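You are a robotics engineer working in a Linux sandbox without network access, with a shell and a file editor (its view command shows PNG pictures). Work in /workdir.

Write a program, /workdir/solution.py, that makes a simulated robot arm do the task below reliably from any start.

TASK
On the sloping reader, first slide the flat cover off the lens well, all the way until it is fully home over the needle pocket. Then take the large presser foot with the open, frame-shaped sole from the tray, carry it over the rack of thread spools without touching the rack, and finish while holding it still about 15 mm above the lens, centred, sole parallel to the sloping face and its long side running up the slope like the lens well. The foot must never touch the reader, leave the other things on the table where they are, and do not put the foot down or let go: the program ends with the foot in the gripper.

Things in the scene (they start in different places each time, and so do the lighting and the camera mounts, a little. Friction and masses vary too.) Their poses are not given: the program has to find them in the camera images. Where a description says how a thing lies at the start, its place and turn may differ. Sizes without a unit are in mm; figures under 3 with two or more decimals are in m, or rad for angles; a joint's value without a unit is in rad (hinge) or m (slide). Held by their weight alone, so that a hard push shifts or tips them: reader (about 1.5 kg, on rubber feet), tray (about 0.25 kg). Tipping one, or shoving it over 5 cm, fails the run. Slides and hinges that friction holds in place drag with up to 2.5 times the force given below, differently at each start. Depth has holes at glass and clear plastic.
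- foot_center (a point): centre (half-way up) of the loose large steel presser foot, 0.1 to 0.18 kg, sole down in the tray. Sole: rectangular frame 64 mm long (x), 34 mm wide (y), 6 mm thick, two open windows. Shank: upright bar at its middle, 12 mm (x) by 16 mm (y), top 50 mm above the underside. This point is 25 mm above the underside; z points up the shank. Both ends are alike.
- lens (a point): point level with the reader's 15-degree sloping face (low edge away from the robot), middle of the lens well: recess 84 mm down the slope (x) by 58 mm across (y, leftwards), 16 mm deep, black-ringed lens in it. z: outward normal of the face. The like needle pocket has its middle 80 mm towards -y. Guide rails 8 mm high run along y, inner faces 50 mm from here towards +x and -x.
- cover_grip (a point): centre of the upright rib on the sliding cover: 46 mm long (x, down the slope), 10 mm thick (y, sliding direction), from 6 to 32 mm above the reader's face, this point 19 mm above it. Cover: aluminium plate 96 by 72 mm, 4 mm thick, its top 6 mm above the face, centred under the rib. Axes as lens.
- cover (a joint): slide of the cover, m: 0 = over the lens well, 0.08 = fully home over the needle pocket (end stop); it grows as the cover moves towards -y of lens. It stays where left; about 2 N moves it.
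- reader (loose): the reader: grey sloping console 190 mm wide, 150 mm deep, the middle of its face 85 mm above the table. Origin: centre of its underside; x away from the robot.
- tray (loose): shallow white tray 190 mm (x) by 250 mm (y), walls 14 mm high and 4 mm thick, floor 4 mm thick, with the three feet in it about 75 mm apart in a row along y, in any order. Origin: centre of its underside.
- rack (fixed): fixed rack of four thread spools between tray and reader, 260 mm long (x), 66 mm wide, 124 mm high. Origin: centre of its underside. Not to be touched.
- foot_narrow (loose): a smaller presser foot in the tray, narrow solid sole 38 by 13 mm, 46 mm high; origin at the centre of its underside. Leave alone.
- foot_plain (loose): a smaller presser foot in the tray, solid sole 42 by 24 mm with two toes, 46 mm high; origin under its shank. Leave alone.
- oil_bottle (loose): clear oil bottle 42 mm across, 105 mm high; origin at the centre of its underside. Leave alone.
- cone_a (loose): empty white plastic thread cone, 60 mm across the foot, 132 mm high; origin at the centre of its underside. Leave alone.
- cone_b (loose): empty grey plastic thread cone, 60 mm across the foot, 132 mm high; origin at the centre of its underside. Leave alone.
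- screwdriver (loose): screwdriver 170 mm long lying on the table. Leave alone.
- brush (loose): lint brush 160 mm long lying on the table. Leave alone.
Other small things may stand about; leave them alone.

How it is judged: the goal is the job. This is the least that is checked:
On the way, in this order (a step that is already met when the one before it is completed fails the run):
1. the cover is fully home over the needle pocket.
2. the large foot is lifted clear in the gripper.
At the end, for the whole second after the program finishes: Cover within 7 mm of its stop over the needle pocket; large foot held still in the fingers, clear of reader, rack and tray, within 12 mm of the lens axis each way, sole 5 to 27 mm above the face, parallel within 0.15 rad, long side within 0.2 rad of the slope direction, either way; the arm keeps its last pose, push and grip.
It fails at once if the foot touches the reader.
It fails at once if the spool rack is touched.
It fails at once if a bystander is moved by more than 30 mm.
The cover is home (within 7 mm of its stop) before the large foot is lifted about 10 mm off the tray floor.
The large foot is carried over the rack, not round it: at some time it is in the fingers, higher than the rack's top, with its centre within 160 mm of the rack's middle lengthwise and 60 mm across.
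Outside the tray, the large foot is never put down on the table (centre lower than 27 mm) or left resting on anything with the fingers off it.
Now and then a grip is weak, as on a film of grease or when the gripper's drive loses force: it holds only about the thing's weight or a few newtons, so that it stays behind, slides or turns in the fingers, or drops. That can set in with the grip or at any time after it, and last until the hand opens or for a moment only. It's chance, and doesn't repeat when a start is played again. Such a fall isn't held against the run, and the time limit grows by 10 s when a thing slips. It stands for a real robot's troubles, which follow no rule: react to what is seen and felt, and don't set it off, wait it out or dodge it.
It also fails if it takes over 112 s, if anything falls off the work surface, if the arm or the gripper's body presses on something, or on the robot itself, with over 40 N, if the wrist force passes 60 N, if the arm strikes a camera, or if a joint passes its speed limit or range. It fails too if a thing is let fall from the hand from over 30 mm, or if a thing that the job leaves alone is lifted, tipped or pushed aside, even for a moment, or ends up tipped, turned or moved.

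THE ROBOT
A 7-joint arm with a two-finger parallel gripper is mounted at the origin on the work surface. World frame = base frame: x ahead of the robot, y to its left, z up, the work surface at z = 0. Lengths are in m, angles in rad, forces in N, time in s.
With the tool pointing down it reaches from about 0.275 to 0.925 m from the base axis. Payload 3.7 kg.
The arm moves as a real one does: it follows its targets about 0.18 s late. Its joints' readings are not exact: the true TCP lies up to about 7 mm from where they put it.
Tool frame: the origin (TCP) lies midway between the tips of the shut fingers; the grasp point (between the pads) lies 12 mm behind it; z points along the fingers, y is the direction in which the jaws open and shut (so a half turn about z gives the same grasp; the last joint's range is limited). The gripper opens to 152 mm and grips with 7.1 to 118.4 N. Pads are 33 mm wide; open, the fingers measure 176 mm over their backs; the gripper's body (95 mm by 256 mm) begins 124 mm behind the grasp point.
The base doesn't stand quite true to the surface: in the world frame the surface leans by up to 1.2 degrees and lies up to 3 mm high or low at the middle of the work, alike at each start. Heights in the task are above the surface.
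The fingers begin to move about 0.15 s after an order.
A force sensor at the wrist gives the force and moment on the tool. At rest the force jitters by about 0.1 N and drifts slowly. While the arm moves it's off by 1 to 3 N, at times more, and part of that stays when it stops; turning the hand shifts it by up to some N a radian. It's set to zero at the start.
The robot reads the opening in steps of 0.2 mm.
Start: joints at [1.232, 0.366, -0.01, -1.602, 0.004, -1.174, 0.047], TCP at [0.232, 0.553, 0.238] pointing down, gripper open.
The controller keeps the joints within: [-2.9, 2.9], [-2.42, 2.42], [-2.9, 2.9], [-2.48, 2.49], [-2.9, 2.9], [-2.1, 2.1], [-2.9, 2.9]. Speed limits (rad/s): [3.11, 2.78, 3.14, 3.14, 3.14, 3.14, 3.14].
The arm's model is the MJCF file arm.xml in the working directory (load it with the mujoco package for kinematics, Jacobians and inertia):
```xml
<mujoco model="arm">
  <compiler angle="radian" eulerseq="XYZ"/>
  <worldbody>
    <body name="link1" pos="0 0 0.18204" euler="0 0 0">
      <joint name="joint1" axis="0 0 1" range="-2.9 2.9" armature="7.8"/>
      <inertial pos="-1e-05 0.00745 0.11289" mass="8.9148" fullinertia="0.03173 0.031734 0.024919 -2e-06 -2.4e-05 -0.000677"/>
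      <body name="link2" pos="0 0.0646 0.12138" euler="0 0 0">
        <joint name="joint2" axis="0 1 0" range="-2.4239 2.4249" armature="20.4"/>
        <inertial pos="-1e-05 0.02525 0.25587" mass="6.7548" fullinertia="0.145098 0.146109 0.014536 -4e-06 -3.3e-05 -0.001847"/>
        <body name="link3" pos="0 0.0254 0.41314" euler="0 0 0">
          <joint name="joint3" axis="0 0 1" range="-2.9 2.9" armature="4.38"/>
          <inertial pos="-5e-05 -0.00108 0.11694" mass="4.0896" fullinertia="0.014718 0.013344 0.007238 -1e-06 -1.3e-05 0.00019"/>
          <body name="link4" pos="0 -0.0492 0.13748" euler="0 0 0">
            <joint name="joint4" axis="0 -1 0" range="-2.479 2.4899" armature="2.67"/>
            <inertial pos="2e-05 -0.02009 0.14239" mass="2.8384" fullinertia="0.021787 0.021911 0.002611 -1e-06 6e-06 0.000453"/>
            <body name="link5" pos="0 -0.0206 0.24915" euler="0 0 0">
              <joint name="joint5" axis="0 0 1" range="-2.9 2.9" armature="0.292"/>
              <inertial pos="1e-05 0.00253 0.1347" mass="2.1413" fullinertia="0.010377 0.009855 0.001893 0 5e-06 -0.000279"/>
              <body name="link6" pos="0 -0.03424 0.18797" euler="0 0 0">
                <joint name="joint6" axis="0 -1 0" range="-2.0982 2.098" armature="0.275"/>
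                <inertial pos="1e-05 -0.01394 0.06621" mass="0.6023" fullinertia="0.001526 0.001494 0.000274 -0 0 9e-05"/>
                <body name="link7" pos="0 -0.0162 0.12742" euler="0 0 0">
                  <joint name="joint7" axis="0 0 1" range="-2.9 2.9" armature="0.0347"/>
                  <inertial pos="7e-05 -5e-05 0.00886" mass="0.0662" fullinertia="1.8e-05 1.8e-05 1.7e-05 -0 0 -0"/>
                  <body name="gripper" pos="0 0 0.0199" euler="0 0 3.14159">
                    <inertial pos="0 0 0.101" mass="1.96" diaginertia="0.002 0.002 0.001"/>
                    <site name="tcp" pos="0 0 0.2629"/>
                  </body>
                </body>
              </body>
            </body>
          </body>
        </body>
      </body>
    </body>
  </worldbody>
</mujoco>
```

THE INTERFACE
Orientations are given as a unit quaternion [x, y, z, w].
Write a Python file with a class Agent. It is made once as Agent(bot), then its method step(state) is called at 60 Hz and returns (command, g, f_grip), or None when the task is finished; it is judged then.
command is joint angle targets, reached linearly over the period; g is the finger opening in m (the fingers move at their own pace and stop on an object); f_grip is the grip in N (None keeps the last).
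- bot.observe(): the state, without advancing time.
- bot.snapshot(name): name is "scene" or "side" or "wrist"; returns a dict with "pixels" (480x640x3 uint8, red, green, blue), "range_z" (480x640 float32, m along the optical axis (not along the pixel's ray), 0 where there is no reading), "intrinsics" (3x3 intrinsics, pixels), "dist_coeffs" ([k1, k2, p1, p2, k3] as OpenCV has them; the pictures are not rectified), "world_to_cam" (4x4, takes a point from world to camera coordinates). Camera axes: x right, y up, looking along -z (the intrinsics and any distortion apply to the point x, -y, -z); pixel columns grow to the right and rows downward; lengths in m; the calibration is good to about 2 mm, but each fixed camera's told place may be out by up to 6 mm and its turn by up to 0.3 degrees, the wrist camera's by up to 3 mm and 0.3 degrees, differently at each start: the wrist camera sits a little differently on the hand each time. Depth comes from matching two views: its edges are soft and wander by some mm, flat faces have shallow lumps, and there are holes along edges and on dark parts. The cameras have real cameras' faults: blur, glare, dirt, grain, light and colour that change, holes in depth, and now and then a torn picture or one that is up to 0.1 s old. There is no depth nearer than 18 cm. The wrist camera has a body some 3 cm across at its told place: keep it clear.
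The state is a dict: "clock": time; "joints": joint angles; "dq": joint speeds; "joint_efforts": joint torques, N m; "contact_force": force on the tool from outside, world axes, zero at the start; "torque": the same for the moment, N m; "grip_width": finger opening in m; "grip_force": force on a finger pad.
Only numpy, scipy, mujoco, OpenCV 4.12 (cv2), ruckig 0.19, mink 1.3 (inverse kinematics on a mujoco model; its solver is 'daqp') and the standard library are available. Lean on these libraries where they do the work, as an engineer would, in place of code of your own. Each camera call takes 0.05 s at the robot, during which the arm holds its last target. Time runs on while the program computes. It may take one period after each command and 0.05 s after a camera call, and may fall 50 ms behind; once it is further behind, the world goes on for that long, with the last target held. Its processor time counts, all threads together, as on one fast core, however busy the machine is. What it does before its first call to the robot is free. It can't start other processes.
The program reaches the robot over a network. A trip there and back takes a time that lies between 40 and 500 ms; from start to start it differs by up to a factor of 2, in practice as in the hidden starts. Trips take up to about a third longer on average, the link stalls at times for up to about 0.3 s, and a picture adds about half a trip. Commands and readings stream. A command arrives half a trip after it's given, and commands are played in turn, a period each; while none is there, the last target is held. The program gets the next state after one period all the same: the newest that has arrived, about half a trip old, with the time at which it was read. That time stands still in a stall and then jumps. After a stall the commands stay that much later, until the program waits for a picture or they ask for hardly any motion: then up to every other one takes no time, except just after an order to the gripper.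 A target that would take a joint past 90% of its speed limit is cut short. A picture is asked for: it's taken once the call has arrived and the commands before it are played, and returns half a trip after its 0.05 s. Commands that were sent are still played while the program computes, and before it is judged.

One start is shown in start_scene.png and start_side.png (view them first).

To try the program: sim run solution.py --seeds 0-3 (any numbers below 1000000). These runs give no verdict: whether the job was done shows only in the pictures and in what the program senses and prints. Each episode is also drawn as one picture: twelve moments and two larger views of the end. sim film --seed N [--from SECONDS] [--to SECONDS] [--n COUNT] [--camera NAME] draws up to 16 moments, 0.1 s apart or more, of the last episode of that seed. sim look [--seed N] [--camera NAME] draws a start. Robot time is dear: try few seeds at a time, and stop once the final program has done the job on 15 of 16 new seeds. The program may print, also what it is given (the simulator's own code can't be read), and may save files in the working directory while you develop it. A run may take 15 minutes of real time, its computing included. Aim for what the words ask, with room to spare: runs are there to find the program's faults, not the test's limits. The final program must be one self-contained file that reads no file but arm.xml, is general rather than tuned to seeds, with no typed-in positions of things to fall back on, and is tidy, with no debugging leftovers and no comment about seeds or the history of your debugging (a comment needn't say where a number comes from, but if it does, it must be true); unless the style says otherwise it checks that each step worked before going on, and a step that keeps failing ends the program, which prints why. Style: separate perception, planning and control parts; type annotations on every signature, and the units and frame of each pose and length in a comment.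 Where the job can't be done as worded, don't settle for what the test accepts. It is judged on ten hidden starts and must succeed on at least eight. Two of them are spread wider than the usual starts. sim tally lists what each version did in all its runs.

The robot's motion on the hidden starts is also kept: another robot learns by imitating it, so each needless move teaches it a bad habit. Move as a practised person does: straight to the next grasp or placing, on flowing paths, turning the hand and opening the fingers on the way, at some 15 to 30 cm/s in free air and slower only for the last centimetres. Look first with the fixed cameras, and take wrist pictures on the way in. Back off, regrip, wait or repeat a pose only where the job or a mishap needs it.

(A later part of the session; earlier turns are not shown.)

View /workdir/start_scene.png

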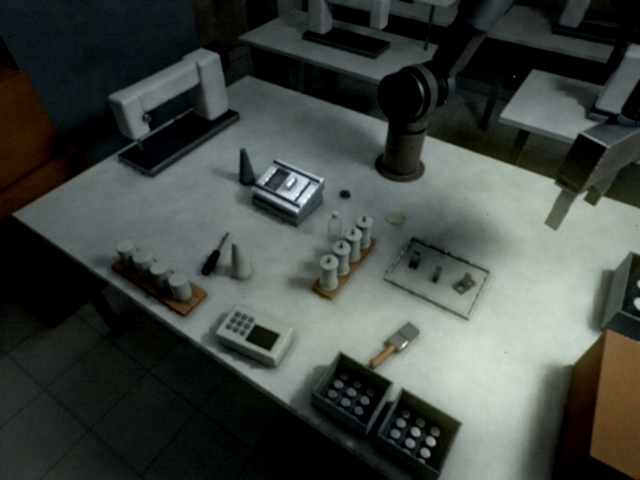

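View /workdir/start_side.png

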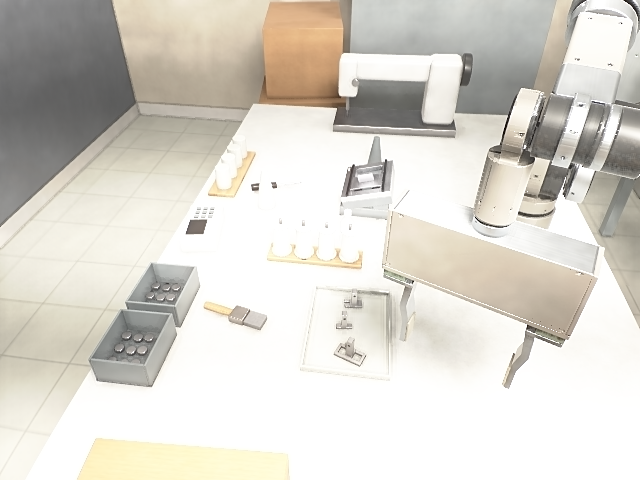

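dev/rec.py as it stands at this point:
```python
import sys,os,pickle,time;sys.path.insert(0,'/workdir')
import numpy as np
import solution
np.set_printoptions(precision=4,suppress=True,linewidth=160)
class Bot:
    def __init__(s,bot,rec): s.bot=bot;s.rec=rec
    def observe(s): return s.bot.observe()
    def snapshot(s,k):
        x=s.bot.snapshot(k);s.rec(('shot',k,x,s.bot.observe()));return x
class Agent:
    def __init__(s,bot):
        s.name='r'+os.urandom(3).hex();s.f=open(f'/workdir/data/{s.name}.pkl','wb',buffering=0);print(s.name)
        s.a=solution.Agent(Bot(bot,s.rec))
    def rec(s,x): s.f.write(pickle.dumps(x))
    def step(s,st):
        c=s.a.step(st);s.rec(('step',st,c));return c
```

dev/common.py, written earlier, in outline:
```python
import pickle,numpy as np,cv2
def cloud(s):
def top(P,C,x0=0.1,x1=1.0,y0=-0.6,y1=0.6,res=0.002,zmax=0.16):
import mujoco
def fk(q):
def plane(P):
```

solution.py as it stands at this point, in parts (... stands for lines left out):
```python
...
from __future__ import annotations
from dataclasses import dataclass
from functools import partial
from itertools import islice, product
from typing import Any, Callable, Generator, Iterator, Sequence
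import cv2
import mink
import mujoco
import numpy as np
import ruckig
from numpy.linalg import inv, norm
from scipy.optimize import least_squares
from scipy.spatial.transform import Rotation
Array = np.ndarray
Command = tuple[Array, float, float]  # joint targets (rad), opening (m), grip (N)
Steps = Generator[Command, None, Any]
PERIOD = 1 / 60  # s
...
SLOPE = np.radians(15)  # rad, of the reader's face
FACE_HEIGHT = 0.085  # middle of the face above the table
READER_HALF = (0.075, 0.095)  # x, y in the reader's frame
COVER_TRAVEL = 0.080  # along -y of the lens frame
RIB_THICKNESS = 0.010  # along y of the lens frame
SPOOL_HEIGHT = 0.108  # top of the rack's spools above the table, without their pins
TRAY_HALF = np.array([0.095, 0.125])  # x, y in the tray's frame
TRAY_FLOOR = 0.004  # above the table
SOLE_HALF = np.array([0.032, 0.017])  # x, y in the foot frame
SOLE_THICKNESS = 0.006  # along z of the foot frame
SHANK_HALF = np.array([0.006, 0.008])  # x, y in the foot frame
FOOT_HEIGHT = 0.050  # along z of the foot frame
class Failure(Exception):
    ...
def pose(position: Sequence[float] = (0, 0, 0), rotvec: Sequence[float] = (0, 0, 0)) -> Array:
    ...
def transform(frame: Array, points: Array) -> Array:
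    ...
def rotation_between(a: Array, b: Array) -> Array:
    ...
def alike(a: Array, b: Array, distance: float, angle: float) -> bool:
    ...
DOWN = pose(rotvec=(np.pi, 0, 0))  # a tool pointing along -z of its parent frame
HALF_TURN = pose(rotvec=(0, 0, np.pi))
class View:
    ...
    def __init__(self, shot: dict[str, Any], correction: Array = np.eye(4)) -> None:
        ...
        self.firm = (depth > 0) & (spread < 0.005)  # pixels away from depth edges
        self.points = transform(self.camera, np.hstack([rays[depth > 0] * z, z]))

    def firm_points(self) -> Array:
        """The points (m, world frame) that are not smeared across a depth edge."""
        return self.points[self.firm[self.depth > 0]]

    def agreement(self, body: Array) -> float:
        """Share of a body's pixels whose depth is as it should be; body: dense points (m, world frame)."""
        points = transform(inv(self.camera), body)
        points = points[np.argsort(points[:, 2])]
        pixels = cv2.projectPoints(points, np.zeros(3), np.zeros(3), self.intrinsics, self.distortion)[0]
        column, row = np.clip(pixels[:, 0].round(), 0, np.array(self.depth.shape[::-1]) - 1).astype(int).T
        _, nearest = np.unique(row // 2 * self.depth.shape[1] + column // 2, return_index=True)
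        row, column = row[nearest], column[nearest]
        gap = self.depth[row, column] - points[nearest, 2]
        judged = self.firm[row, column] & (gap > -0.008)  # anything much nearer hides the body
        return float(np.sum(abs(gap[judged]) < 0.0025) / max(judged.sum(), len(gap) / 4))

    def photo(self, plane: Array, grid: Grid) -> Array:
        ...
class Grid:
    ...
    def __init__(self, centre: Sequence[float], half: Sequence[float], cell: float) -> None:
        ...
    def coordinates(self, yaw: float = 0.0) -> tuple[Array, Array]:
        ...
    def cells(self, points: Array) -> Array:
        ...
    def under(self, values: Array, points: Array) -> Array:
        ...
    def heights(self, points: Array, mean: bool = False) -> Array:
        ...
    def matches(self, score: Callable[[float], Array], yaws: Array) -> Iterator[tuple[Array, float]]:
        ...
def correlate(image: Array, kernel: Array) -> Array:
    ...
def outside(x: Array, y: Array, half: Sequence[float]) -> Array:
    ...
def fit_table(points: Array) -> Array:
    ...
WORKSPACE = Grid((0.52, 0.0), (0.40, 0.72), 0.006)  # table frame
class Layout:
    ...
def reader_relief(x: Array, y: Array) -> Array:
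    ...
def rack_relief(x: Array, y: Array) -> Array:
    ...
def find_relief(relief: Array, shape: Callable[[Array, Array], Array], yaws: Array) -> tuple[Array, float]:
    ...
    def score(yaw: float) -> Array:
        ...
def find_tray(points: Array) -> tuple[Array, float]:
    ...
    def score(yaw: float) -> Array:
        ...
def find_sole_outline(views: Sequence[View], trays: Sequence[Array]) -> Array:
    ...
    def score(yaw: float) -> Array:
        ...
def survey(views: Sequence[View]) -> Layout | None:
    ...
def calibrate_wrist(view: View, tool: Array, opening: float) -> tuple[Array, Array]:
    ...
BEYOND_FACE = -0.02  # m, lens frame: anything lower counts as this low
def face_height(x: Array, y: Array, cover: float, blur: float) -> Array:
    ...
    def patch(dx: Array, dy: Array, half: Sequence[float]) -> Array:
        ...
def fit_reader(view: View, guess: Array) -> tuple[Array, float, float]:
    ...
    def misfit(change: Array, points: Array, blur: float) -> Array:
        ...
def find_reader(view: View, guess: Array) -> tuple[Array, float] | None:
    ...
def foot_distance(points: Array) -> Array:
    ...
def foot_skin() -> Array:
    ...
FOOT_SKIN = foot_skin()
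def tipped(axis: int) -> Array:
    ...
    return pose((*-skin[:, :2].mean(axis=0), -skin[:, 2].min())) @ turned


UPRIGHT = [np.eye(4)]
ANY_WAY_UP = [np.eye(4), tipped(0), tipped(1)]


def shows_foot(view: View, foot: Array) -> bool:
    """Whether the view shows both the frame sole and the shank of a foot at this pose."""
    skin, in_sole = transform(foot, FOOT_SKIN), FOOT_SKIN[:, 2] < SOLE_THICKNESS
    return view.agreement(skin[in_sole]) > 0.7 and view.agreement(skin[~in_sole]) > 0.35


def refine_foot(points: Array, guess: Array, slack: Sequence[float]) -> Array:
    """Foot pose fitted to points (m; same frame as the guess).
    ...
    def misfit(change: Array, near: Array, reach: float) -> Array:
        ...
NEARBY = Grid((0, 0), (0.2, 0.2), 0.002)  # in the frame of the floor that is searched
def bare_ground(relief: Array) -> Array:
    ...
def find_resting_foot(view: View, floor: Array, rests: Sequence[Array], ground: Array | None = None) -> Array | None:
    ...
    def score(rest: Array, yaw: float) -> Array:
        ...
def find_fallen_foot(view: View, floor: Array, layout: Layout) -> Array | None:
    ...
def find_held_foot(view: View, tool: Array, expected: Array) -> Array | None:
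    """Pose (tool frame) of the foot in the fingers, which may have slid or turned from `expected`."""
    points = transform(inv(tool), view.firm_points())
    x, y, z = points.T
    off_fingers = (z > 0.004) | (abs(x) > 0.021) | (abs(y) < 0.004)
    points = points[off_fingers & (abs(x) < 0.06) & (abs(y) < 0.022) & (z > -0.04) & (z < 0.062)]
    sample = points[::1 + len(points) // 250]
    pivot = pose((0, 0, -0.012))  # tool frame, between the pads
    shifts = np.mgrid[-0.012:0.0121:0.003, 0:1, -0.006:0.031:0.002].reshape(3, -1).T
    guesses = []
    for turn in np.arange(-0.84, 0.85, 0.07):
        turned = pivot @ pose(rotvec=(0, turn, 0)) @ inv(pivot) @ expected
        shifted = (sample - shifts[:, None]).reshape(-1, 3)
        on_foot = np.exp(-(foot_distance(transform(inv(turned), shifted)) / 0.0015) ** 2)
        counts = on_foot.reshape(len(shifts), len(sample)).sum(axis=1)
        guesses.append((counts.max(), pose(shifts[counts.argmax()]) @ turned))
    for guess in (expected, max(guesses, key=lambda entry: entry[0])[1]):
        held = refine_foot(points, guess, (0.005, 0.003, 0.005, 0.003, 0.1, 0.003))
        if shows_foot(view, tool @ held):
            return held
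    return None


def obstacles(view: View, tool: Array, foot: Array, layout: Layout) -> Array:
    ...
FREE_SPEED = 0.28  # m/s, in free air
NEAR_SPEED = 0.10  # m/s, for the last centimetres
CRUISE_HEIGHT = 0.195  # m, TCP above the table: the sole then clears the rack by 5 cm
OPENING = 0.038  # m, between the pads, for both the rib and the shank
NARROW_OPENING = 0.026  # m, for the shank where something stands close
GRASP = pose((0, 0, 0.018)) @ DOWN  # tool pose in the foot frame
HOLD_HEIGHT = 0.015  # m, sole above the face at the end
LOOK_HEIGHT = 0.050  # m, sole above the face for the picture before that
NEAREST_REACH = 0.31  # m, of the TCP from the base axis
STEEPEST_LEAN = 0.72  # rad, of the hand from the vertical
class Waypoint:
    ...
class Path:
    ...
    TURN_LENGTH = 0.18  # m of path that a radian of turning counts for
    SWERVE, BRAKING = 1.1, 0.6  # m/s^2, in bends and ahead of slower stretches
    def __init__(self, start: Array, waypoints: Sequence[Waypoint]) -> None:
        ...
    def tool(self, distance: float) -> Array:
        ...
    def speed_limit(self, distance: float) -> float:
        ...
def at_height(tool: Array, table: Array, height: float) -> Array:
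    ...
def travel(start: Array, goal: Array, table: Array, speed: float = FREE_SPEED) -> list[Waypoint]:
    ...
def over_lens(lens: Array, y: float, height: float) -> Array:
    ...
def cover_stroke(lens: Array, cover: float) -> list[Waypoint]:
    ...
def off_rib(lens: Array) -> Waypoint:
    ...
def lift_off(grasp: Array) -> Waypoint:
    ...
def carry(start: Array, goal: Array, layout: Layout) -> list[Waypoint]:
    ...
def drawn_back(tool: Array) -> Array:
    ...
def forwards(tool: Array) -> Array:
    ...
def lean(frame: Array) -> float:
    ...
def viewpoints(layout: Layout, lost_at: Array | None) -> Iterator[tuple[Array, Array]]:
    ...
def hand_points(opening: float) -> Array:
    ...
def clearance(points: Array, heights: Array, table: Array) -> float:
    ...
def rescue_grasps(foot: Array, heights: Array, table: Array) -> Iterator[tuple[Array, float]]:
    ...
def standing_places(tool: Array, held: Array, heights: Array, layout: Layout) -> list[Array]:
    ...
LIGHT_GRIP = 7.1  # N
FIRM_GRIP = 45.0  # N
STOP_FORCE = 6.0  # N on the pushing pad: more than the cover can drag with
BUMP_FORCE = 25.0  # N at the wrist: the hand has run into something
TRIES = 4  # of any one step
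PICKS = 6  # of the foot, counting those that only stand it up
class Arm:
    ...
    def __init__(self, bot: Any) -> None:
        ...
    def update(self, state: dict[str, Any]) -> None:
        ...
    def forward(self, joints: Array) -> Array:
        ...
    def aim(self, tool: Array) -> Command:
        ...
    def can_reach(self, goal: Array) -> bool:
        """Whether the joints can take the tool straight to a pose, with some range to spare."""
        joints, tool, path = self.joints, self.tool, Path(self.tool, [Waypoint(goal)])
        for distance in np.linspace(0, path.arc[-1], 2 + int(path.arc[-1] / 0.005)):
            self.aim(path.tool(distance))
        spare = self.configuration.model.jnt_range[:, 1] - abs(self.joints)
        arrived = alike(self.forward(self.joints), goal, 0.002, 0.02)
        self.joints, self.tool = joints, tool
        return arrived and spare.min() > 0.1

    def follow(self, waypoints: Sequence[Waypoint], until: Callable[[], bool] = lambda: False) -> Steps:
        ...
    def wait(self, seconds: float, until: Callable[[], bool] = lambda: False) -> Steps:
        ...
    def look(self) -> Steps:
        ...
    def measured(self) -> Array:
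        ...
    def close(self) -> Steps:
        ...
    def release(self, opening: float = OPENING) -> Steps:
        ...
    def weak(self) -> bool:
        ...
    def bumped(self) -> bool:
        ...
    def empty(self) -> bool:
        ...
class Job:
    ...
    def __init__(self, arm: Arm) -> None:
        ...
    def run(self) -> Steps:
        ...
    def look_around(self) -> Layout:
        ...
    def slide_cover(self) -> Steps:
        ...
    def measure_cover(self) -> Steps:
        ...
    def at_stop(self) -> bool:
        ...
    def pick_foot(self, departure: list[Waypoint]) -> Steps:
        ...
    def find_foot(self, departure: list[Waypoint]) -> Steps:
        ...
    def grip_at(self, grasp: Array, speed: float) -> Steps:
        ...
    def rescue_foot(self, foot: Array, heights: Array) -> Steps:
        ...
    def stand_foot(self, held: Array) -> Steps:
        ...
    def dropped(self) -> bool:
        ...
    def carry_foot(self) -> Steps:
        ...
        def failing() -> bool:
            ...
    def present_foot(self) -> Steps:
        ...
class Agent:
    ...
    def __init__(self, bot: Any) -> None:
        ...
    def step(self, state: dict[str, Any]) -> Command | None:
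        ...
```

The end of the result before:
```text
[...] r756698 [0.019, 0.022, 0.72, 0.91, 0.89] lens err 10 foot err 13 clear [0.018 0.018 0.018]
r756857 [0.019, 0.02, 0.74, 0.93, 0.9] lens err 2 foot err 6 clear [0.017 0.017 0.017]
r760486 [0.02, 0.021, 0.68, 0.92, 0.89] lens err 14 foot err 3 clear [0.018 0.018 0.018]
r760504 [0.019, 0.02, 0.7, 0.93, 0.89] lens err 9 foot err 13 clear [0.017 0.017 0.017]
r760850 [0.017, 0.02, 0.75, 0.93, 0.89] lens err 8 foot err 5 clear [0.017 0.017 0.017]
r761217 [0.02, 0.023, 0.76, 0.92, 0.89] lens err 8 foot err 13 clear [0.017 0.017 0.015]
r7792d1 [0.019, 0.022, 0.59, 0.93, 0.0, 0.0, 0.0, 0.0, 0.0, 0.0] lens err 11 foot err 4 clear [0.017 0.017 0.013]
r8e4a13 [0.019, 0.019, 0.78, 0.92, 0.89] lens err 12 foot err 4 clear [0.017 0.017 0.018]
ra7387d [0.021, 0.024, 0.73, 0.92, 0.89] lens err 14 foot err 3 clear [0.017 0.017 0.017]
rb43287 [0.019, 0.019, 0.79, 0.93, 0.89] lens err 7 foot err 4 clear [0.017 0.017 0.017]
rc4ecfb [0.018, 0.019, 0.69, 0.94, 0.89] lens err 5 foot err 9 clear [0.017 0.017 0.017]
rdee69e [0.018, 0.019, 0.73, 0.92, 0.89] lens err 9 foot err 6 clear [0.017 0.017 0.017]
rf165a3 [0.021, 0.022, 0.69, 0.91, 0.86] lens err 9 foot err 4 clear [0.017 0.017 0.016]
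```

```bash
cd /workdir; cat > dev/inj2.py <<'E'
import sys,os;sys.path.insert(0,'/workdir/dev')
import rec,numpy as np,solution as S
try: os.close(os.open('/workdir/data/lock0',os.O_CREAT|os.O_EXCL));skew=(0.28,0.008);S.STOP_FORCE=50
except FileExistsError: skew=(-0.56,0.009)
print('skew',skew)
o=S.Job.grip_at;n=[0]
def g(self,grasp,speed):
    n[0]+=1
    if n[0]==1: grasp=S.pose((0,0,skew[1]))@grasp@S.pose((0,0,-.012),(0,skew[0],0))@S.pose((0,0,.012))
    return o(self,grasp,speed)
S.Job.grip_at=g
Agent=rec.Agent
E
rm -f data/lock*; sim run dev/inj2.py --seeds 28-29
```

```text
seed 28: ran (44.69 s, 1.99 s of it while the program computed)
  peaks (forces smoothed over 0.04 s; joint_speed as a share of its limit): {'wrist_N': 21.0, 'joint_speed': 0.58}
  printed:
    skew (0.28, 0.008)
    r71199f
    The cover's stop was not felt; looking.
    The foot is loose in the fingers; gripping it afresh in the tray.
    Done: cover at 80 mm; sole 16 mm above the face, 4 mm off the lens axis, 0.01 rad askew.
seed 29: ran (36.23 s, 1.43 s of it while the program computed)
  peaks (forces smoothed over 0.04 s; joint_speed as a share of its limit): {'wrist_N': 13.5, 'joint_speed': 0.4}
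  printed:
    skew (-0.56, 0.009)
    r83a46a
    The foot is loose in the fingers; gripping it afresh in the tray.
    Done: cover at 81 mm; sole 17 mm above the face, 0 mm off the lens axis, 0.00 rad askew.
seed 28 drawn, picture: /workdir/pics/film_48_28.png
seed 29 drawn, picture: /workdir/pics/film_48_29.png
2 run
```

```bash
cd /workdir; cat > dev/t11.py <<'E'
import sys;sys.path.insert(0,'/workdir')
from common import *
from solution import *
steps,shots=load(sys.argv[1]);w=[s for s in shots if s[0]=='wrist']
mount,corr=calibrate_wrist(View(w[0][1]),fk(steps[0][0]['joints']),.152);h=inv(GRASP)
for s in w[1:]:
    v=View(s[1],corr);tool=v.camera@inv(mount);print(s[2]['clock'],s[2]['joints'],s[2]['grip_width'],s[2]['grip_force'])
    if s[2]['grip_width']<.02:
        g=find_held_foot(v,tool,h)
        if g is not None: h=g;print('   ',(GRASP@h)[:3,3],rotation_between(inv(GRASP),h),v.agreement(transform(tool@h,FOOT_SKIN)))
        else: print('    none')
E
python dev/t11.py r71199f;python dev/t11.py r83a46a
```

View /workdir/pics/film_48_28.png

```text
6.8083 [-0.1414  0.6258 -0.     -1.4265  0.0589 -1.3579  0.1351] 0.037950000000000005 0.0
12.0333 [-0.246   0.6351  0.0013 -1.4376  0.0233 -1.346   0.0284] 0.037950000000000005 0.0
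16.1333 [ 0.8127  0.6539 -0.0003 -1.4454  0.0238 -1.0326  0.8002] 0.037950000000000005 0.0
22.4667 [-0.1382  0.6392 -0.0003 -1.4183  0.0601 -1.3557  0.1226] 0.01564 44.998719692230225
    none
23.7333 [-0.1403  0.6423 -0.0003 -1.4219  0.059  -1.3526  0.1221] 0.01564 44.99843180179596
    none
24.75 [-0.1403  0.6423 -0.0003 -1.4219  0.0575 -1.3514  0.1221] 0.01564 44.998642802238464
    none
26.0833 [-0.1403  0.6423 -0.0003 -1.4219  0.0576 -1.3514  0.1221] 0.01564 44.99914348125458
    none
27.15 [-0.1403  0.6423 -0.0003 -1.4219  0.0575 -1.3514  0.1221] 0.01564 44.99851047992706
    [-0.0074  0.0012 -0.0064] [-0.0009  0.2808  0.0002] 0.9455252918287937
34.6167 [ 0.789   0.6392  0.0297 -1.4963  0.0013 -1.      0.776 ] 0.037950000000000005 0.0
41.2583 [-0.1361  0.6385  0.0001 -1.4233  0.058  -1.3489  0.1284] 0.01564 44.99219834804535
    [-0.0003  0.0019 -0.0001] [-0.0022  0.0055  0.0003] 0.9656992084432717
43.0167 [-0.1343  0.6555  0.0001 -1.485   0.0572 -1.2697  0.1264] 0.01564 44.99317109584808
    [-0.0001  0.0018 -0.0002] [-0.0019  0.0035  0.0006] 0.9466666666666667
6.375 [-0.416   0.451  -0.0001 -1.7636 -0.045  -1.2004 -0.1973] 0.037950000000000005 0.0
12.8583 [ 0.6905  0.345   0.0006 -2.01    0.0312 -0.7794  0.2463] 0.037950000000000005 0.0
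19.7583 [-0.4085  0.4436 -0.0007 -1.7724 -0.0498 -1.1992 -0.2254] 0.01564 44.975101947784424
    [ 0.0209  0.0001 -0.0024] [-0.0001 -0.5506  0.    ] 0.979381443298969
27.2333 [ 0.7084  0.3362  0.0006 -2.0187  0.0199 -0.7828  0.356 ] 0.037950000000000005 0.0
33.0583 [-0.4155  0.4435  0.0006 -1.7718 -0.0475 -1.2013 -0.2293] 0.01564 44.996241331100464
    [-0.0006  0.0005 -0.0002] [-0.0004  0.0017 -0.0005] 0.9482758620689655
34.625 [-0.4213  0.4719 -0.0006 -1.8267 -0.0527 -1.1171 -0.2302] 0.01564 44.99640941619873
    [-0.0005  0.0007 -0.0001] [ 0.0001  0.0021 -0.0001] 0.9390862944162437
```

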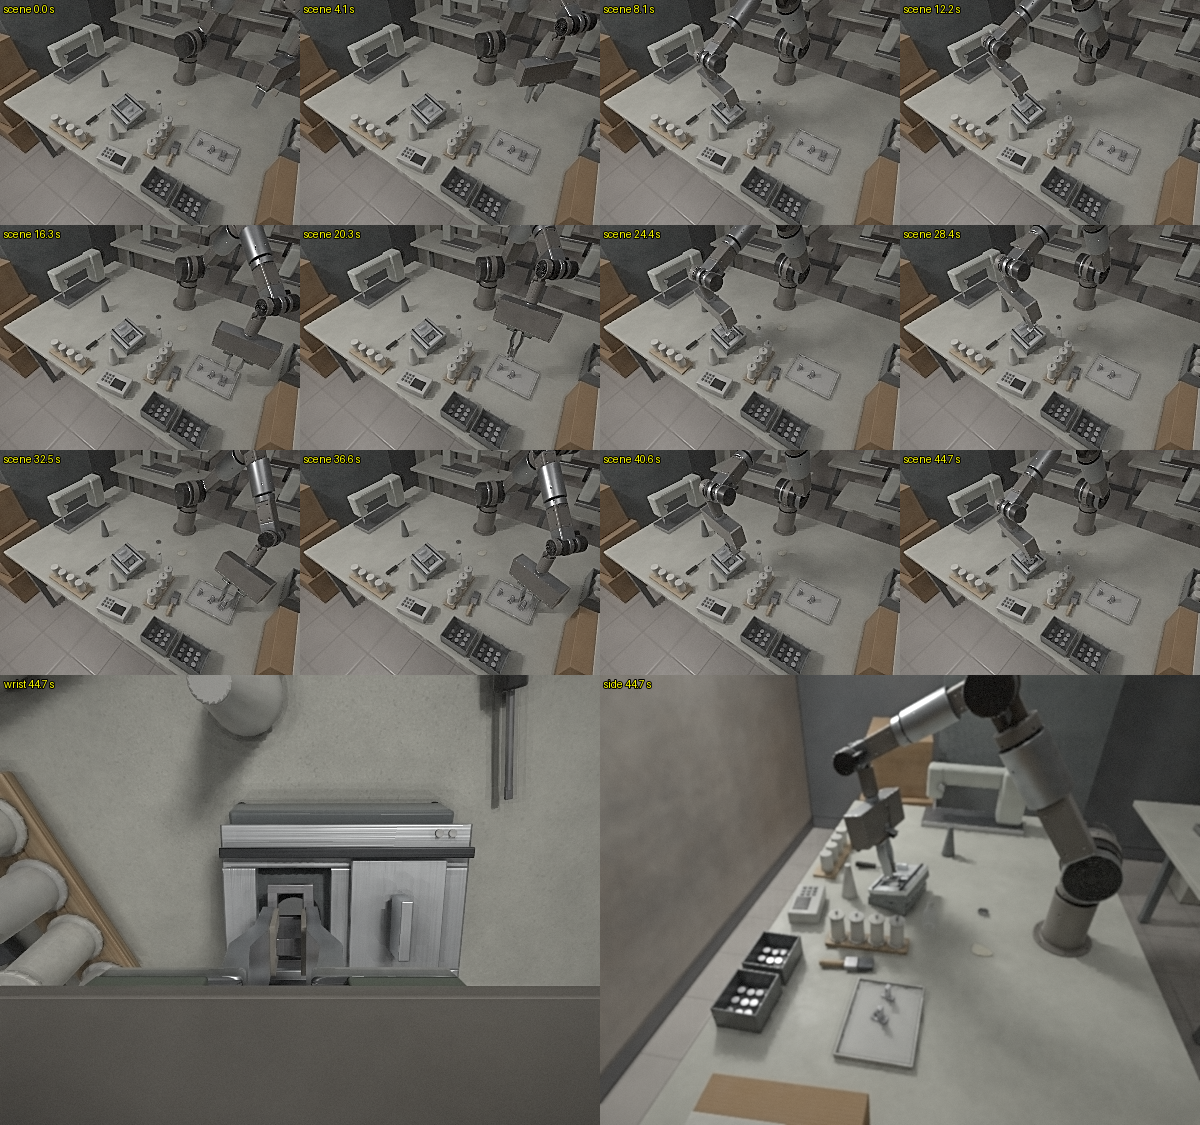

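```bash
cd /workdir; cat > dev/t12.py <<'E'
import sys;sys.path.insert(0,'/workdir')
from common import *
from solution import *
import solution as S
steps,shots=load('r71199f');w=[s for s in shots if s[0]=='wrist']
mount,corr=calibrate_wrist(View(w[0][1]),fk(steps[0][0]['joints']),.152)
o=S.shows_foot;r=[]
def sf(v,f):
    h=inv(tool)@f;sk=transform(f,FOOT_SKIN);m=FOOT_SKIN[:,2]<.006
    print('   ',(GRASP@h)[:3,3],rotation_between(inv(GRASP),h),round(v.agreement(sk[m]),2),round(v.agreement(sk[~m]),2));return o(v,f)
S.shows_foot=sf
for s in w[4:9]:
    v=View(s[1],corr);tool=v.camera@inv(mount);print(find_held_foot(v,tool,inv(GRASP)) is not None)
    H=np.zeros((480,640));H[v.depth>0]=transform(inv(tool),v.points)[:,2];h=cv2.applyColorMap(np.clip((H+0.03)/0.09*255,0,255).astype(np.uint8),cv2.COLORMAP_TURBO);h[~v.firm]=0
    r.append(cv2.resize(h[170:330,255:375],None,fx=3,fy=3,interpolation=0))
cv2.imwrite('pics/a.png',np.hstack(r))
E
python dev/t12.py
```

View /workdir/pics/a.png

```text
    [-0.0063 -0.0031 -0.0039] [0.0033 0.1686 0.0009] 0.13 0.35
    [-0.01    0.0008 -0.0058] [-0.0001  0.2779  0.0001] 0.61 1.0
False
    [-0.0063  0.0002 -0.0037] [-0.0008  0.1681 -0.    ] 0.18 0.21
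    [-0.0101  0.0012 -0.0057] [-0.0006  0.2782  0.0002] 0.62 0.99
False
    [-0.0065 -0.0041 -0.0037] [0.0043 0.1704 0.0013] 0.13 0.32
    [-0.0102  0.0014 -0.0057] [ 0.0002  0.2738 -0.0002] 0.63 0.99
False
    [-0.0065 -0.0042 -0.0037] [0.0052 0.1685 0.0013] 0.15 0.34
    [-0.0072 -0.0016 -0.0065] [-0.0005  0.276  -0.0001] 0.6 1.0
False
    [-0.0079  0.0019 -0.0033] [-0.0012  0.1746  0.0001] 0.18 0.23
    [-0.0074  0.0012 -0.0064] [-0.0009  0.2808  0.0002] 0.73 0.94
True
```

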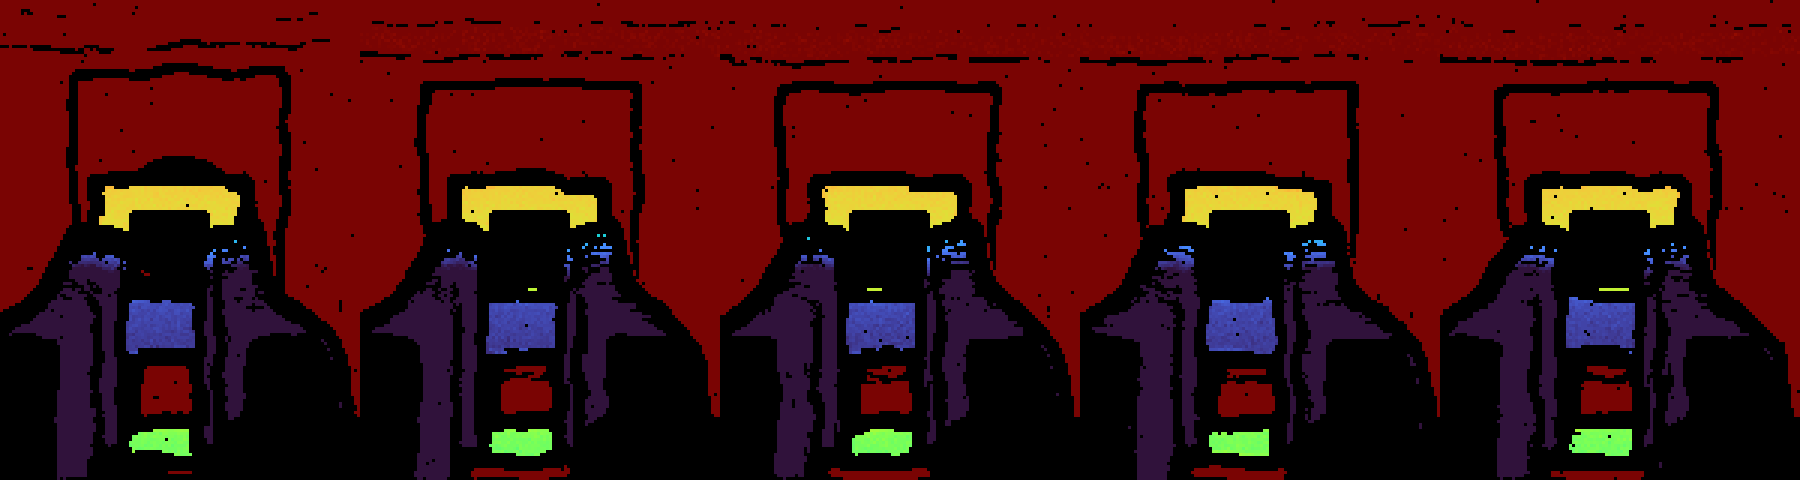

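```bash
cd /workdir; python - <<'E'
s=open('solution.py').read()
def rep(a,b):
    global s
    assert a in s,a
    s=s.replace(a,b)
rep('''    def agreement(self, body: Array) -> float:
        """Share of a body's pixels whose depth is as it should be; body: dense points (m, world frame)."""
''','''    def agreement(self, body: Array, in_sight: float) -> float:
        """Share of a body's visible pixels whose depth is as it should be.

        body: dense points (m, world frame); in_sight: the least share of it that ought to be visible.
        """
''')
rep("len(gap) / 4))","in_sight * len(gap)))")
rep('''def shows_foot(view: View, foot: Array) -> bool:
    """Whether the view shows both the frame sole and the shank of a foot at this pose."""
''','''def shows_foot(view: View, foot: Array, in_sight: float = 0.25) -> bool:
    """Whether the view shows at least a share of both the frame sole and the shank of a foot at this pose."""
''')
rep("agreement(skin[in_sole])","agreement(skin[in_sole], in_sight)");rep("agreement(skin[~in_sole])","agreement(skin[~in_sole], in_sight)")
rep("shows_foot(view, tool @ held):","shows_foot(view, tool @ held, in_sight=0.08):")
rep('''        for distance in np.linspace(0, path.arc[-1], 2 + int(path.arc[-1] / 0.005)):
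            self.aim(path.tool(distance))
''','''        for distance in np.arange(0, path.arc[-1] + 0.06, 0.004):  # m; the excess lets slow joints catch up
            self.aim(path.tool(distance))
''')
open('solution.py','w').write(s)
s=open('dev/t12.py').read()
s=s.replace("def sf(v,f):","def sf(v,f,in_sight):").replace("agreement(sk[m])","agreement(sk[m],in_sight)").replace("agreement(sk[~m])","agreement(sk[~m],in_sight)").replace("o(v,f)","o(v,f,in_sight)")
open('dev/t12.py','w').write(s)
E
python dev/t12.py; sed -i 's/;S.STOP_FORCE=50//; s/(-0.56,0.009)/(-0.25,0.016)/' dev/inj2.py; rm -f data/lock*; sim run dev/inj2.py --seeds 30-31
```

```text
    [-0.0063 -0.0031 -0.0039] [0.0033 0.1686 0.0009] 0.2 0.35
    [-0.01    0.0008 -0.0058] [-0.0001  0.2779  0.0001] 0.99 1.0
True
    [-0.0063  0.0002 -0.0037] [-0.0008  0.1681 -0.    ] 0.28 0.21
    [-0.0101  0.0012 -0.0057] [-0.0006  0.2782  0.0002] 0.97 0.99
True
    [-0.0065 -0.0041 -0.0037] [0.0043 0.1704 0.0013] 0.22 0.32
    [-0.0102  0.0014 -0.0057] [ 0.0002  0.2738 -0.0002] 0.97 0.99
True
    [-0.0065 -0.0042 -0.0037] [0.0052 0.1685 0.0013] 0.23 0.34
    [-0.0072 -0.0016 -0.0065] [-0.0005  0.276  -0.0001] 0.93 1.0
True
    [-0.0079  0.0019 -0.0033] [-0.0012  0.1746  0.0001] 0.28 0.23
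    [-0.0074  0.0012 -0.0064] [-0.0009  0.2808  0.0002] 0.95 0.94
True
seed 30: ran (21.53 s, 0.84 s of it while the program computed)
  peaks (forces smoothed over 0.04 s; joint_speed as a share of its limit): {'wrist_N': 10.45, 'joint_speed': 0.42}
  printed:
    skew (0.28, 0.008)
    ra7b616
    Done: cover at 81 mm; sole 11 mm above the face, 3 mm off the lens axis, 0.02 rad askew.
seed 31: ran (28.15 s, 1.05 s of it while the program computed)
  peaks (forces smoothed over 0.04 s; joint_speed as a share of its limit): {'wrist_N': 15.28, 'joint_speed': 0.27}
  printed:
    skew (-0.25, 0.016)
    rf90b41
    The grip went weak over the tray; looking.
    Done: cover at 80 mm; sole 17 mm above the face, 0 mm off the lens axis, 0.00 rad askew.
seed 30 drawn, picture: /workdir/pics/film_50_30.png
seed 31 drawn, picture: /workdir/pics/film_50_31.png
2 run
```

```bash
cd /workdir; sed -n '1,135p' solution.py; echo ......; sed -n '/^class Path/,/^    def can_reach/p' solution.py; python - <<'E'
import ast
t=ast.parse(open('solution.py').read());src=open('solution.py').read()
for n in ast.walk(t):
    if isinstance(n,ast.FunctionDef):
        if n.returns is None or any(a.annotation is None and a.arg!='self' for a in n.args.args): print('unannotated',n.name)
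        if src.count(n.name)<2: print('unused',n.name)
import re
for c in set(re.findall(r'^([A-Z_]+) =',src,re.M)):
    if len(re.findall(r'\b'+c+r'\b',src))<2: print('unused',c)
print(len(src.split('\n')),[i for i,l in enumerate(src.split('\n')) if len(l)>120])
E
```

```text
"""Slide the reader's cover home, then hold the large presser foot over the lens.

Units: metres, radians, newtons, seconds.  A pose is a 4x4 matrix that takes points from
a thing's own frame to the world (base) frame, unless its comment names another frame.
Own frames:
  table  the world frame, tilted and shifted onto the work surface (z = height above it)
  reader, rack, tray  centre of the underside; z up, x roughly away from the robot
  lens   middle of the lens well, level with the face; x down the slope, z out of the face
  foot   centre of the sole's underside; x along the sole, z up the shank
  tool   TCP; z along the fingers, y across the jaws
"""
from __future__ import annotations

from dataclasses import dataclass
from functools import partial
from itertools import islice, product
from typing import Any, Callable, Generator, Iterator, Sequence

import cv2
import mink
import mujoco
import numpy as np
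import ruckig
from numpy.linalg import inv, norm
from scipy.optimize import least_squares
from scipy.spatial.transform import Rotation

Array = np.ndarray
Command = tuple[Array, float, float]  # joint targets (rad), opening (m), grip (N)
Steps = Generator[Command, None, Any]

PERIOD = 1 / 60  # s

# Sizes of things, m.
SLOPE = np.radians(15)  # rad, of the reader's face
FACE_HEIGHT = 0.085  # middle of the face above the table
READER_HALF = (0.075, 0.095)  # x, y in the reader's frame
COVER_TRAVEL = 0.080  # along -y of the lens frame
RIB_THICKNESS = 0.010  # along y of the lens frame
SPOOL_HEIGHT = 0.108  # top of the rack's spools above the table, without their pins
TRAY_HALF = np.array([0.095, 0.125])  # x, y in the tray's frame
TRAY_FLOOR = 0.004  # above the table
SOLE_HALF = np.array([0.032, 0.017])  # x, y in the foot frame
SOLE_THICKNESS = 0.006  # along z of the foot frame
SHANK_HALF = np.array([0.006, 0.008])  # x, y in the foot frame
FOOT_HEIGHT = 0.050  # along z of the foot frame


class Failure(Exception):
    """A step kept failing; the message says which."""


def pose(position: Sequence[float] = (0, 0, 0), rotvec: Sequence[float] = (0, 0, 0)) -> Array:
    """Pose from a position (m) and a rotation vector (rad) in the same parent frame."""
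    matrix = np.eye(4)
    matrix[:3, :3] = Rotation.from_rotvec(rotvec).as_matrix()
    matrix[:3, 3] = position
    return matrix


def transform(frame: Array, points: Array) -> Array:
    """Points (..., 3; m) taken from a pose's own frame to its parent frame."""
    return points @ frame[:3, :3].T + frame[:3, 3]


def rotation_between(a: Array, b: Array) -> Array:
    """Rotation vector (rad, in a's frame) that turns pose a like pose b."""
    return Rotation.from_matrix(a[:3, :3].T @ b[:3, :3]).as_rotvec()


def alike(a: Array, b: Array, distance: float, angle: float) -> bool:
    """Whether two poses lie within a distance (m) and an angle (rad) of each other."""
    return norm(a[:3, 3] - b[:3, 3]) < distance and norm(rotation_between(a, b)) < angle


DOWN = pose(rotvec=(np.pi, 0, 0))  # a tool pointing along -z of its parent frame
HALF_TURN = pose(rotvec=(0, 0, np.pi))


# ======================================================================================
# Perception
# ======================================================================================

class View:
    """One picture, with its depth as points (m, world frame)."""

    def __init__(self, shot: dict[str, Any], correction: Array = np.eye(4)) -> None:
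        """correction: the camera's true pose in the frame of its told pose."""
        self.intrinsics = np.asarray(shot["intrinsics"], float)
        self.distortion = np.asarray(shot["dist_coeffs"], float)
        self.camera = inv(shot["world_to_cam"]) @ DOWN @ correction  # pose, OpenCV's axes
        self.gray = cv2.cvtColor(shot["pixels"], cv2.COLOR_RGB2GRAY).astype(np.float32)
        self.depth = depth = shot["range_z"]
        rays = cv2.initInverseRectificationMap(
            self.intrinsics, self.distortion, None, np.eye(3), depth.shape[::-1], cv2.CV_32FC2)[0]
        z = depth[depth > 0][:, None]
        spread = cv2.morphologyEx(cv2.medianBlur(depth, 3), cv2.MORPH_GRADIENT, np.ones((3, 3)))
        self.firm = (depth > 0) & (spread < 0.005)  # pixels away from depth edges
        self.points = transform(self.camera, np.hstack([rays[depth > 0] * z, z]))

    def firm_points(self) -> Array:
        """The points (m, world frame) that are not smeared across a depth edge."""
        return self.points[self.firm[self.depth > 0]]

    def agreement(self, body: Array, in_sight: float) -> float:
        """Share of a body's visible pixels whose depth is as it should be.

        body: dense points (m, world frame); in_sight: the least share of it that ought to be visible.
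        """
        points = transform(inv(self.camera), body)
        points = points[np.argsort(points[:, 2])]
        pixels = cv2.projectPoints(points, np.zeros(3), np.zeros(3), self.intrinsics, self.distortion)[0]
        column, row = np.clip(pixels[:, 0].round(), 0, np.array(self.depth.shape[::-1]) - 1).astype(int).T
        _, nearest = np.unique(row // 2 * self.depth.shape[1] + column // 2, return_index=True)
        row, column = row[nearest], column[nearest]
        gap = self.depth[row, column] - points[nearest, 2]
        judged = self.firm[row, column] & (gap > -0.008)  # anything much nearer hides the body
        return float(np.sum(abs(gap[judged]) < 0.0025) / max(judged.sum(), in_sight * len(gap)))

    def photo(self, plane: Array, grid: Grid) -> Array:
        """Gray picture of the xy plane of a pose, resampled on a grid in that plane."""
        in_camera = inv(self.camera) @ plane
        cell_to_plane = np.array([[0, grid.cell, grid.corner[0]], [grid.cell, 0, grid.corner[1]], [0, 0, 1]])
        cell_to_ray = in_camera[:3, [0, 1, 3]] @ cell_to_plane
        maps = cv2.initUndistortRectifyMap(
            self.intrinsics, self.distortion, inv(cell_to_ray), np.eye(3), grid.shape[::-1], cv2.CV_32FC1)
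        return cv2.remap(self.gray, *maps, cv2.INTER_LINEAR, borderMode=cv2.BORDER_REPLICATE)


class Grid:
    """Square cells over the xy plane of some frame (m); rows run along x, columns along y."""

    def __init__(self, centre: Sequence[float], half: Sequence[float], cell: float) -> None:
        count = np.round(np.asarray(half) / cell).astype(int)
        self.cell = cell
......
class Path:
    """A rounded polyline of tool poses, with a speed limit along it."""

    TURN_LENGTH = 0.18  # m of path that a radian of turning counts for
    SWERVE, BRAKING = 1.1, 0.6  # m/s^2, in bends and ahead of slower stretches

    def __init__(self, start: Array, waypoints: Sequence[Waypoint]) -> None:
        self.start = start
        corners = np.array([np.r_[tool[:3, 3], self.TURN_LENGTH * rotation_between(start, tool)]
                            for tool in [start, *(point.tool for point in waypoints)]])
        knots, speeds = [corners[0]], []
        for index, point in enumerate(waypoints[:-1], 1):
            corner, back, ahead = corners[index], knots[-1] - corners[index], corners[index + 1] - corners[index]
            share = 0.5 if index < len(waypoints) - 1 else 0.95
            entry = corner + back * min(0.95, point.blend / (norm(back) + 1e-9))
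            leave = corner + ahead * min(share, point.blend / (norm(ahead) + 1e-9))
            for t in np.linspace(0, 1, 41):
                knots.append((1 - t) ** 2 * entry + 2 * t * (1 - t) * corner + t ** 2 * leave)
                speeds.append(point.speed if t <= 0.5 else waypoints[index].speed)
        self.knots = np.array([*knots, corners[-1]])
        speeds.append(waypoints[-1].speed)
        chords = np.diff(self.knots, axis=0)
        lengths = norm(chords, axis=1) + 1e-9
        self.arc = np.r_[0, np.cumsum(lengths)]  # m along the path at each knot
        bends = norm(np.diff(chords / lengths[:, None], axis=0), axis=1) / np.minimum(lengths[1:], lengths[:-1])
        in_bends = np.maximum(np.sqrt(self.SWERVE / (bends + 1e-9)), 0.02)
        self.leg_speeds = np.array(speeds)
        self.knot_speeds = np.r_[np.inf, np.minimum(self.leg_speeds[1:], in_bends), np.inf]

    def tool(self, distance: float) -> Array:
        """Tool pose at a distance (m) along the path."""
        point = np.array([np.interp(distance, self.arc, column) for column in self.knots.T])
        tool = self.start @ pose(rotvec=point[3:] / self.TURN_LENGTH)
        tool[:3, 3] = point[:3]
        return tool

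    def speed_limit(self, distance: float) -> float:
        """Highest speed (m/s) at a distance (m) that still lets the hand slow for what follows."""
        leg = min(np.searchsorted(self.arc, distance, side="right"), len(self.leg_speeds)) - 1
        room = np.maximum(self.arc[leg + 1:] - distance, 0)
        return min(self.leg_speeds[leg], np.sqrt(self.knot_speeds[leg + 1:] ** 2 + 2 * self.BRAKING * room).min())


def at_height(tool: Array, table: Array, height: float) -> Array:
    """The tool pose moved straight up or down to a height (m) above the table."""
    return pose(table[:3, 2] * (height - (inv(table) @ tool)[2, 3])) @ tool


def travel(start: Array, goal: Array, table: Array, speed: float = FREE_SPEED) -> list[Waypoint]:
    """From one tool pose to another in one sweep; above everything on the table, unless they are close."""
    tilting = norm(goal[:3, 2] - start[:3, 2]) > 0.4  # needs as much room as going far
    apart = np.inf if tilting else norm((goal - start)[:2, 3])  # m, horizontally
    heights = [(inv(table) @ tool)[2, 3] for tool in (start, goal)]
    top = CRUISE_HEIGHT if apart > 0.07 else max(heights)
    corners = [Waypoint(at_height(tool, table, top), speed, 0.08)
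               for tool, height in zip((start, goal), heights) if apart > 0.035 and height < top - 0.005]
    return [*corners, Waypoint(goal, speed, 0.015)]


def over_lens(lens: Array, y: float, height: float) -> Array:
    """Tool pose square to the face, with the TCP at y and height (m, lens frame)."""
    return lens @ pose((0, y, height)) @ DOWN


def cover_stroke(lens: Array, cover: float) -> list[Waypoint]:
    """Down astride the rib, then one pad pushes the cover from its slide (m) to the stop.

    The reader grips the table hardly harder than the cover drags, so the pad sinks along
    the rib all the way: its friction then presses the reader down instead of lifting it.
    """
    gap = (OPENING - RIB_THICKNESS) / 2  # m, from a pad to the rib midway between the pads
    home = -COVER_TRAVEL - gap  # m, TCP's y in the lens frame with the cover at its stop
    return [Waypoint(over_lens(lens, -cover + 0.006, 0.029), 0.15, 0.012),
            Waypoint(over_lens(lens, home + 0.006, 0.018), 0.09, 0.002),
            Waypoint(over_lens(lens, home - 0.004, 0.014), 0.025)]


def off_rib(lens: Array) -> Waypoint:
    """Where the pad is clear of the rib of the cover at its stop, so that the hand can rise."""
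    return Waypoint(over_lens(lens, -COVER_TRAVEL, 0.019), 0.15, 0.010)


def lift_off(grasp: Array) -> Waypoint:
    """The gentle first centimetre up from a tool pose."""
    return Waypoint(pose((0, 0, 0.012)) @ grasp, 0.06, 0.001)


def carry(start: Array, goal: Array, layout: Layout) -> list[Waypoint]:
    """From one tool pose to another, crossing the rack well within its length."""
    route = travel(start, goal, layout.table)
    a, b = (inv(layout.rack) @ start)[:3, 3], (inv(layout.rack) @ goal)[:3, 3]
    if a[1] * b[1] < 0:
        share = a[1] / (a[1] - b[1])
        along = a[0] + share * (b[0] - a[0])  # m from the rack's middle
        if abs(along) > 0.11:
            crossing = start @ pose(rotvec=share * rotation_between(start, goal))
            crossing[:3, 3] = transform(layout.rack, np.array([np.sign(along) * 0.11, 0, CRUISE_HEIGHT]))
            route.insert(-2, Waypoint(crossing, blend=0.1))
    return route


def drawn_back(tool: Array) -> Array:
    """The tool pose drawn back along the fingers until they are clear of the shank."""
    return tool @ pose((0, 0, -0.05))


def forwards(tool: Array) -> Array:
    """Of a tool pose and its half turn, the one with the camera on the side away from the robot."""
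    return tool if tool[0, 0] >= 0 else tool @ HALF_TURN


def lean(frame: Array) -> float:
    """Angle (rad) between a pose's z axis and straight up."""
    return float(np.arccos(np.clip(frame[2, 2], -1, 1)))


def viewpoints(layout: Layout, lost_at: Array | None) -> Iterator[tuple[Array, Array]]:
    """Tool poses from which to look for the foot, in turn, each with the floor (pose) in view."""
    if lost_at is None or norm((lost_at - layout.foot)[:2, 3]) < 0.04:
        yield forwards(layout.foot @ DOWN) @ pose((-0.012, 0, -0.095)), layout.foot
    centre = (inv(layout.table) @ (layout.tray if lost_at is None else lost_at))[:2, 3]
    for offset in ((0, 0), (0, 0.14), (0, -0.14), (0.14, 0), (-0.1, 0)):
        floor = layout.table @ pose((*(centre + offset), 0))
        tool = floor @ pose((-0.08, 0, CRUISE_HEIGHT)) @ DOWN  # the camera is ahead of the fingers
        tool[:2, 3] *= max(1.0, NEAREST_REACH / norm(tool[:2, 3]))
        yield tool, floor


def hand_points(opening: float) -> Array:
    """Points (m, tool frame) on the fingers and on the lower side of the gripper's body."""
    x, side, back, z = np.mgrid[-0.016:0.016:5j, -1:1:2j, 0:1:3j, -0.135:0:28j].reshape(4, -1)
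    thickness = np.interp(z, (-0.08, -0.045, 0), (0.018, 0.010, 0.006))
    body = np.mgrid[-0.048:0.048:9j, -0.128:0.128:22j, -0.136:-0.136:1j].reshape(3, -1).T
    return np.vstack([np.c_[x, side * (opening / 2 + back * thickness), z], body])


def clearance(points: Array, heights: Array, table: Array) -> float:
    """Least height (m) of points (m, world frame) above obstacles (m above the table, on WORKSPACE)."""
    points = transform(inv(table), points)
    return float(np.min(points[:, 2] - WORKSPACE.under(heights, points)))


def rescue_grasps(foot: Array, heights: Array, table: Array) -> Iterator[tuple[Array, float]]:
    """Tool poses and openings (m) that take a fallen foot's shank unobstructed, the straightest first."""
    pad = np.mgrid[-0.015:0.015:16j, 0:0:1j, -0.045:-0.001:23j].reshape(3, -1).T  # tool frame, 4 mm^2 each
    # m: up the shank, then along the tool's x and z
    offsets = list(product((0.028, 0.036), (0, -0.011, 0.011), np.arange(-0.009, 0.013, 0.003)))
    nearly_shut = 0.022  # m, an opening at which the fingers must still miss the sole
    hands = {opening: hand_points(opening) for opening in (OPENING, NARROW_OPENING, nearly_shut)}
    for pitch, heading in product(sorted(np.arange(-1.8, 1.81, 0.1), key=abs), (0, np.pi / 2)):
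        turn = pose(rotvec=(0, 0, heading)) @ DOWN @ pose(rotvec=(0, pitch, 0))
        if lean(foot @ turn @ DOWN) > STEEPEST_LEAN or abs((foot @ turn)[2, 1]) > 0.45:
            continue
        options = [pose((0, 0, along)) @ turn @ pose((aside, 0, depth))  # tool poses, foot frame
                   for along, aside, depth in offsets]
        contacts = [np.sum(foot_distance(transform(option, pad)) < 0) for option in options]
        for index, opening in product(np.argsort(contacts)[::-1], (OPENING, NARROW_OPENING)):
            tool = foot @ options[index]
            if (contacts[index] >= 25 and clearance(transform(tool, hands[opening]), heights, table) > 0.005
                    and foot_distance(transform(options[index], hands[nearly_shut])).min() > 0.0025):
                yield forwards(tool), opening


def standing_places(tool: Array, held: Array, heights: Array, layout: Layout) -> list[Array]:
    """Tool poses that let the held foot (pose, tool frame) go at its place in the tray, least turn first.

    Where the hand cannot lean far enough, the foot is let go leaning, short of its tipping point.
    """
    pitch = np.arctan2(held[0, 2], -held[2, 2])  # rad, of the shank about the jaws' axis
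    places = []
    for heading in np.arange(0, 2 * np.pi, np.pi / 8):
        place = (layout.foot @ pose(rotvec=(0, 0, heading)) @ DOWN
                 @ pose(rotvec=(0, np.clip(pitch, -STEEPEST_LEAN, STEEPEST_LEAN), 0)))
        skin = transform(inv(layout.foot) @ place @ held, FOOT_SKIN[::7])
        sole = skin[FOOT_SKIN[::7, 2] < SOLE_THICKNESS]
        shift = np.r_[-sole[:, :2].mean(axis=0), 0.003 - skin[:, 2].min()]  # m, foot frame
        place = layout.foot @ pose(shift) @ inv(layout.foot) @ place
        if (clearance(transform(place, hand_points(OPENING)), heights, layout.table) > 0.004
                and clearance(transform(place @ held, FOOT_SKIN[::7]), heights, layout.table) > 0):
            places.append(place)
    return sorted(places, key=lambda place: norm(rotation_between(tool, place)))


# ======================================================================================
# Control
# ======================================================================================

LIGHT_GRIP = 7.1  # N
FIRM_GRIP = 45.0  # N
STOP_FORCE = 6.0  # N on the pushing pad: more than the cover can drag with
BUMP_FORCE = 25.0  # N at the wrist: the hand has run into something
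TRIES = 4  # of any one step
PICKS = 6  # of the foot, counting those that only stand it up


class Arm:
    """Streams joint and finger targets; its generators yield one command per period."""

    def __init__(self, bot: Any) -> None:
        model = mujoco.MjModel.from_xml_path("arm.xml")
        self.configuration = mink.Configuration(model)
        self.reach = mink.FrameTask("tcp", "site", position_cost=1.0, orientation_cost=0.5, lm_damping=1e-3)
        self.elbow_up = mink.PostureTask(model, cost=np.array([0, 0, 0.02, 0, 0, 0, 0]) + 1e-4, gain=0.02)
        self.elbow_up.set_target(np.zeros(model.nq))
        self.limits = [mink.ConfigurationLimit(model, min_distance_from_limits=0.05),
                       mink.VelocityLimit(model, {model.joint(i).name: 2.0 for i in range(model.njnt)})]
        self.bot = bot
        self.update(bot.observe())
        self.joints = np.array(self.state["joints"])  # rad, last target
        self.tool = self.forward(self.joints)  # pose, last target
        self.opening, self.grip = OPENING, LIGHT_GRIP
        self.mount, self.correction = calibrate_wrist(
            View(bot.snapshot("wrist")), self.tool, self.state["grip_width"])

    def update(self, state: dict[str, Any]) -> None:
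        """Take in the newest readings."""
        self.state = state
        if not self.empty():
            self.last_holding = state["joints"]  # rad

    def forward(self, joints: Array) -> Array:
        """Tool pose at some joint angles (rad)."""
        self.configuration.update(joints)
        return self.configuration.get_transform_frame_to_world("tcp", "site").as_matrix()

    def aim(self, tool: Array) -> Command:
        """The command for a tool pose one period on from the last."""
        self.configuration.update(self.joints)
        self.reach.set_target(mink.SE3.from_matrix(tool))
        speeds = mink.solve_ik(self.configuration, [self.reach, self.elbow_up], PERIOD, "daqp", limits=self.limits)
        self.joints, self.tool = self.configuration.integrate(speeds, PERIOD), tool
        return self.joints, self.opening, self.grip

    def can_reach(self, goal: Array) -> bool:
1092 []
```

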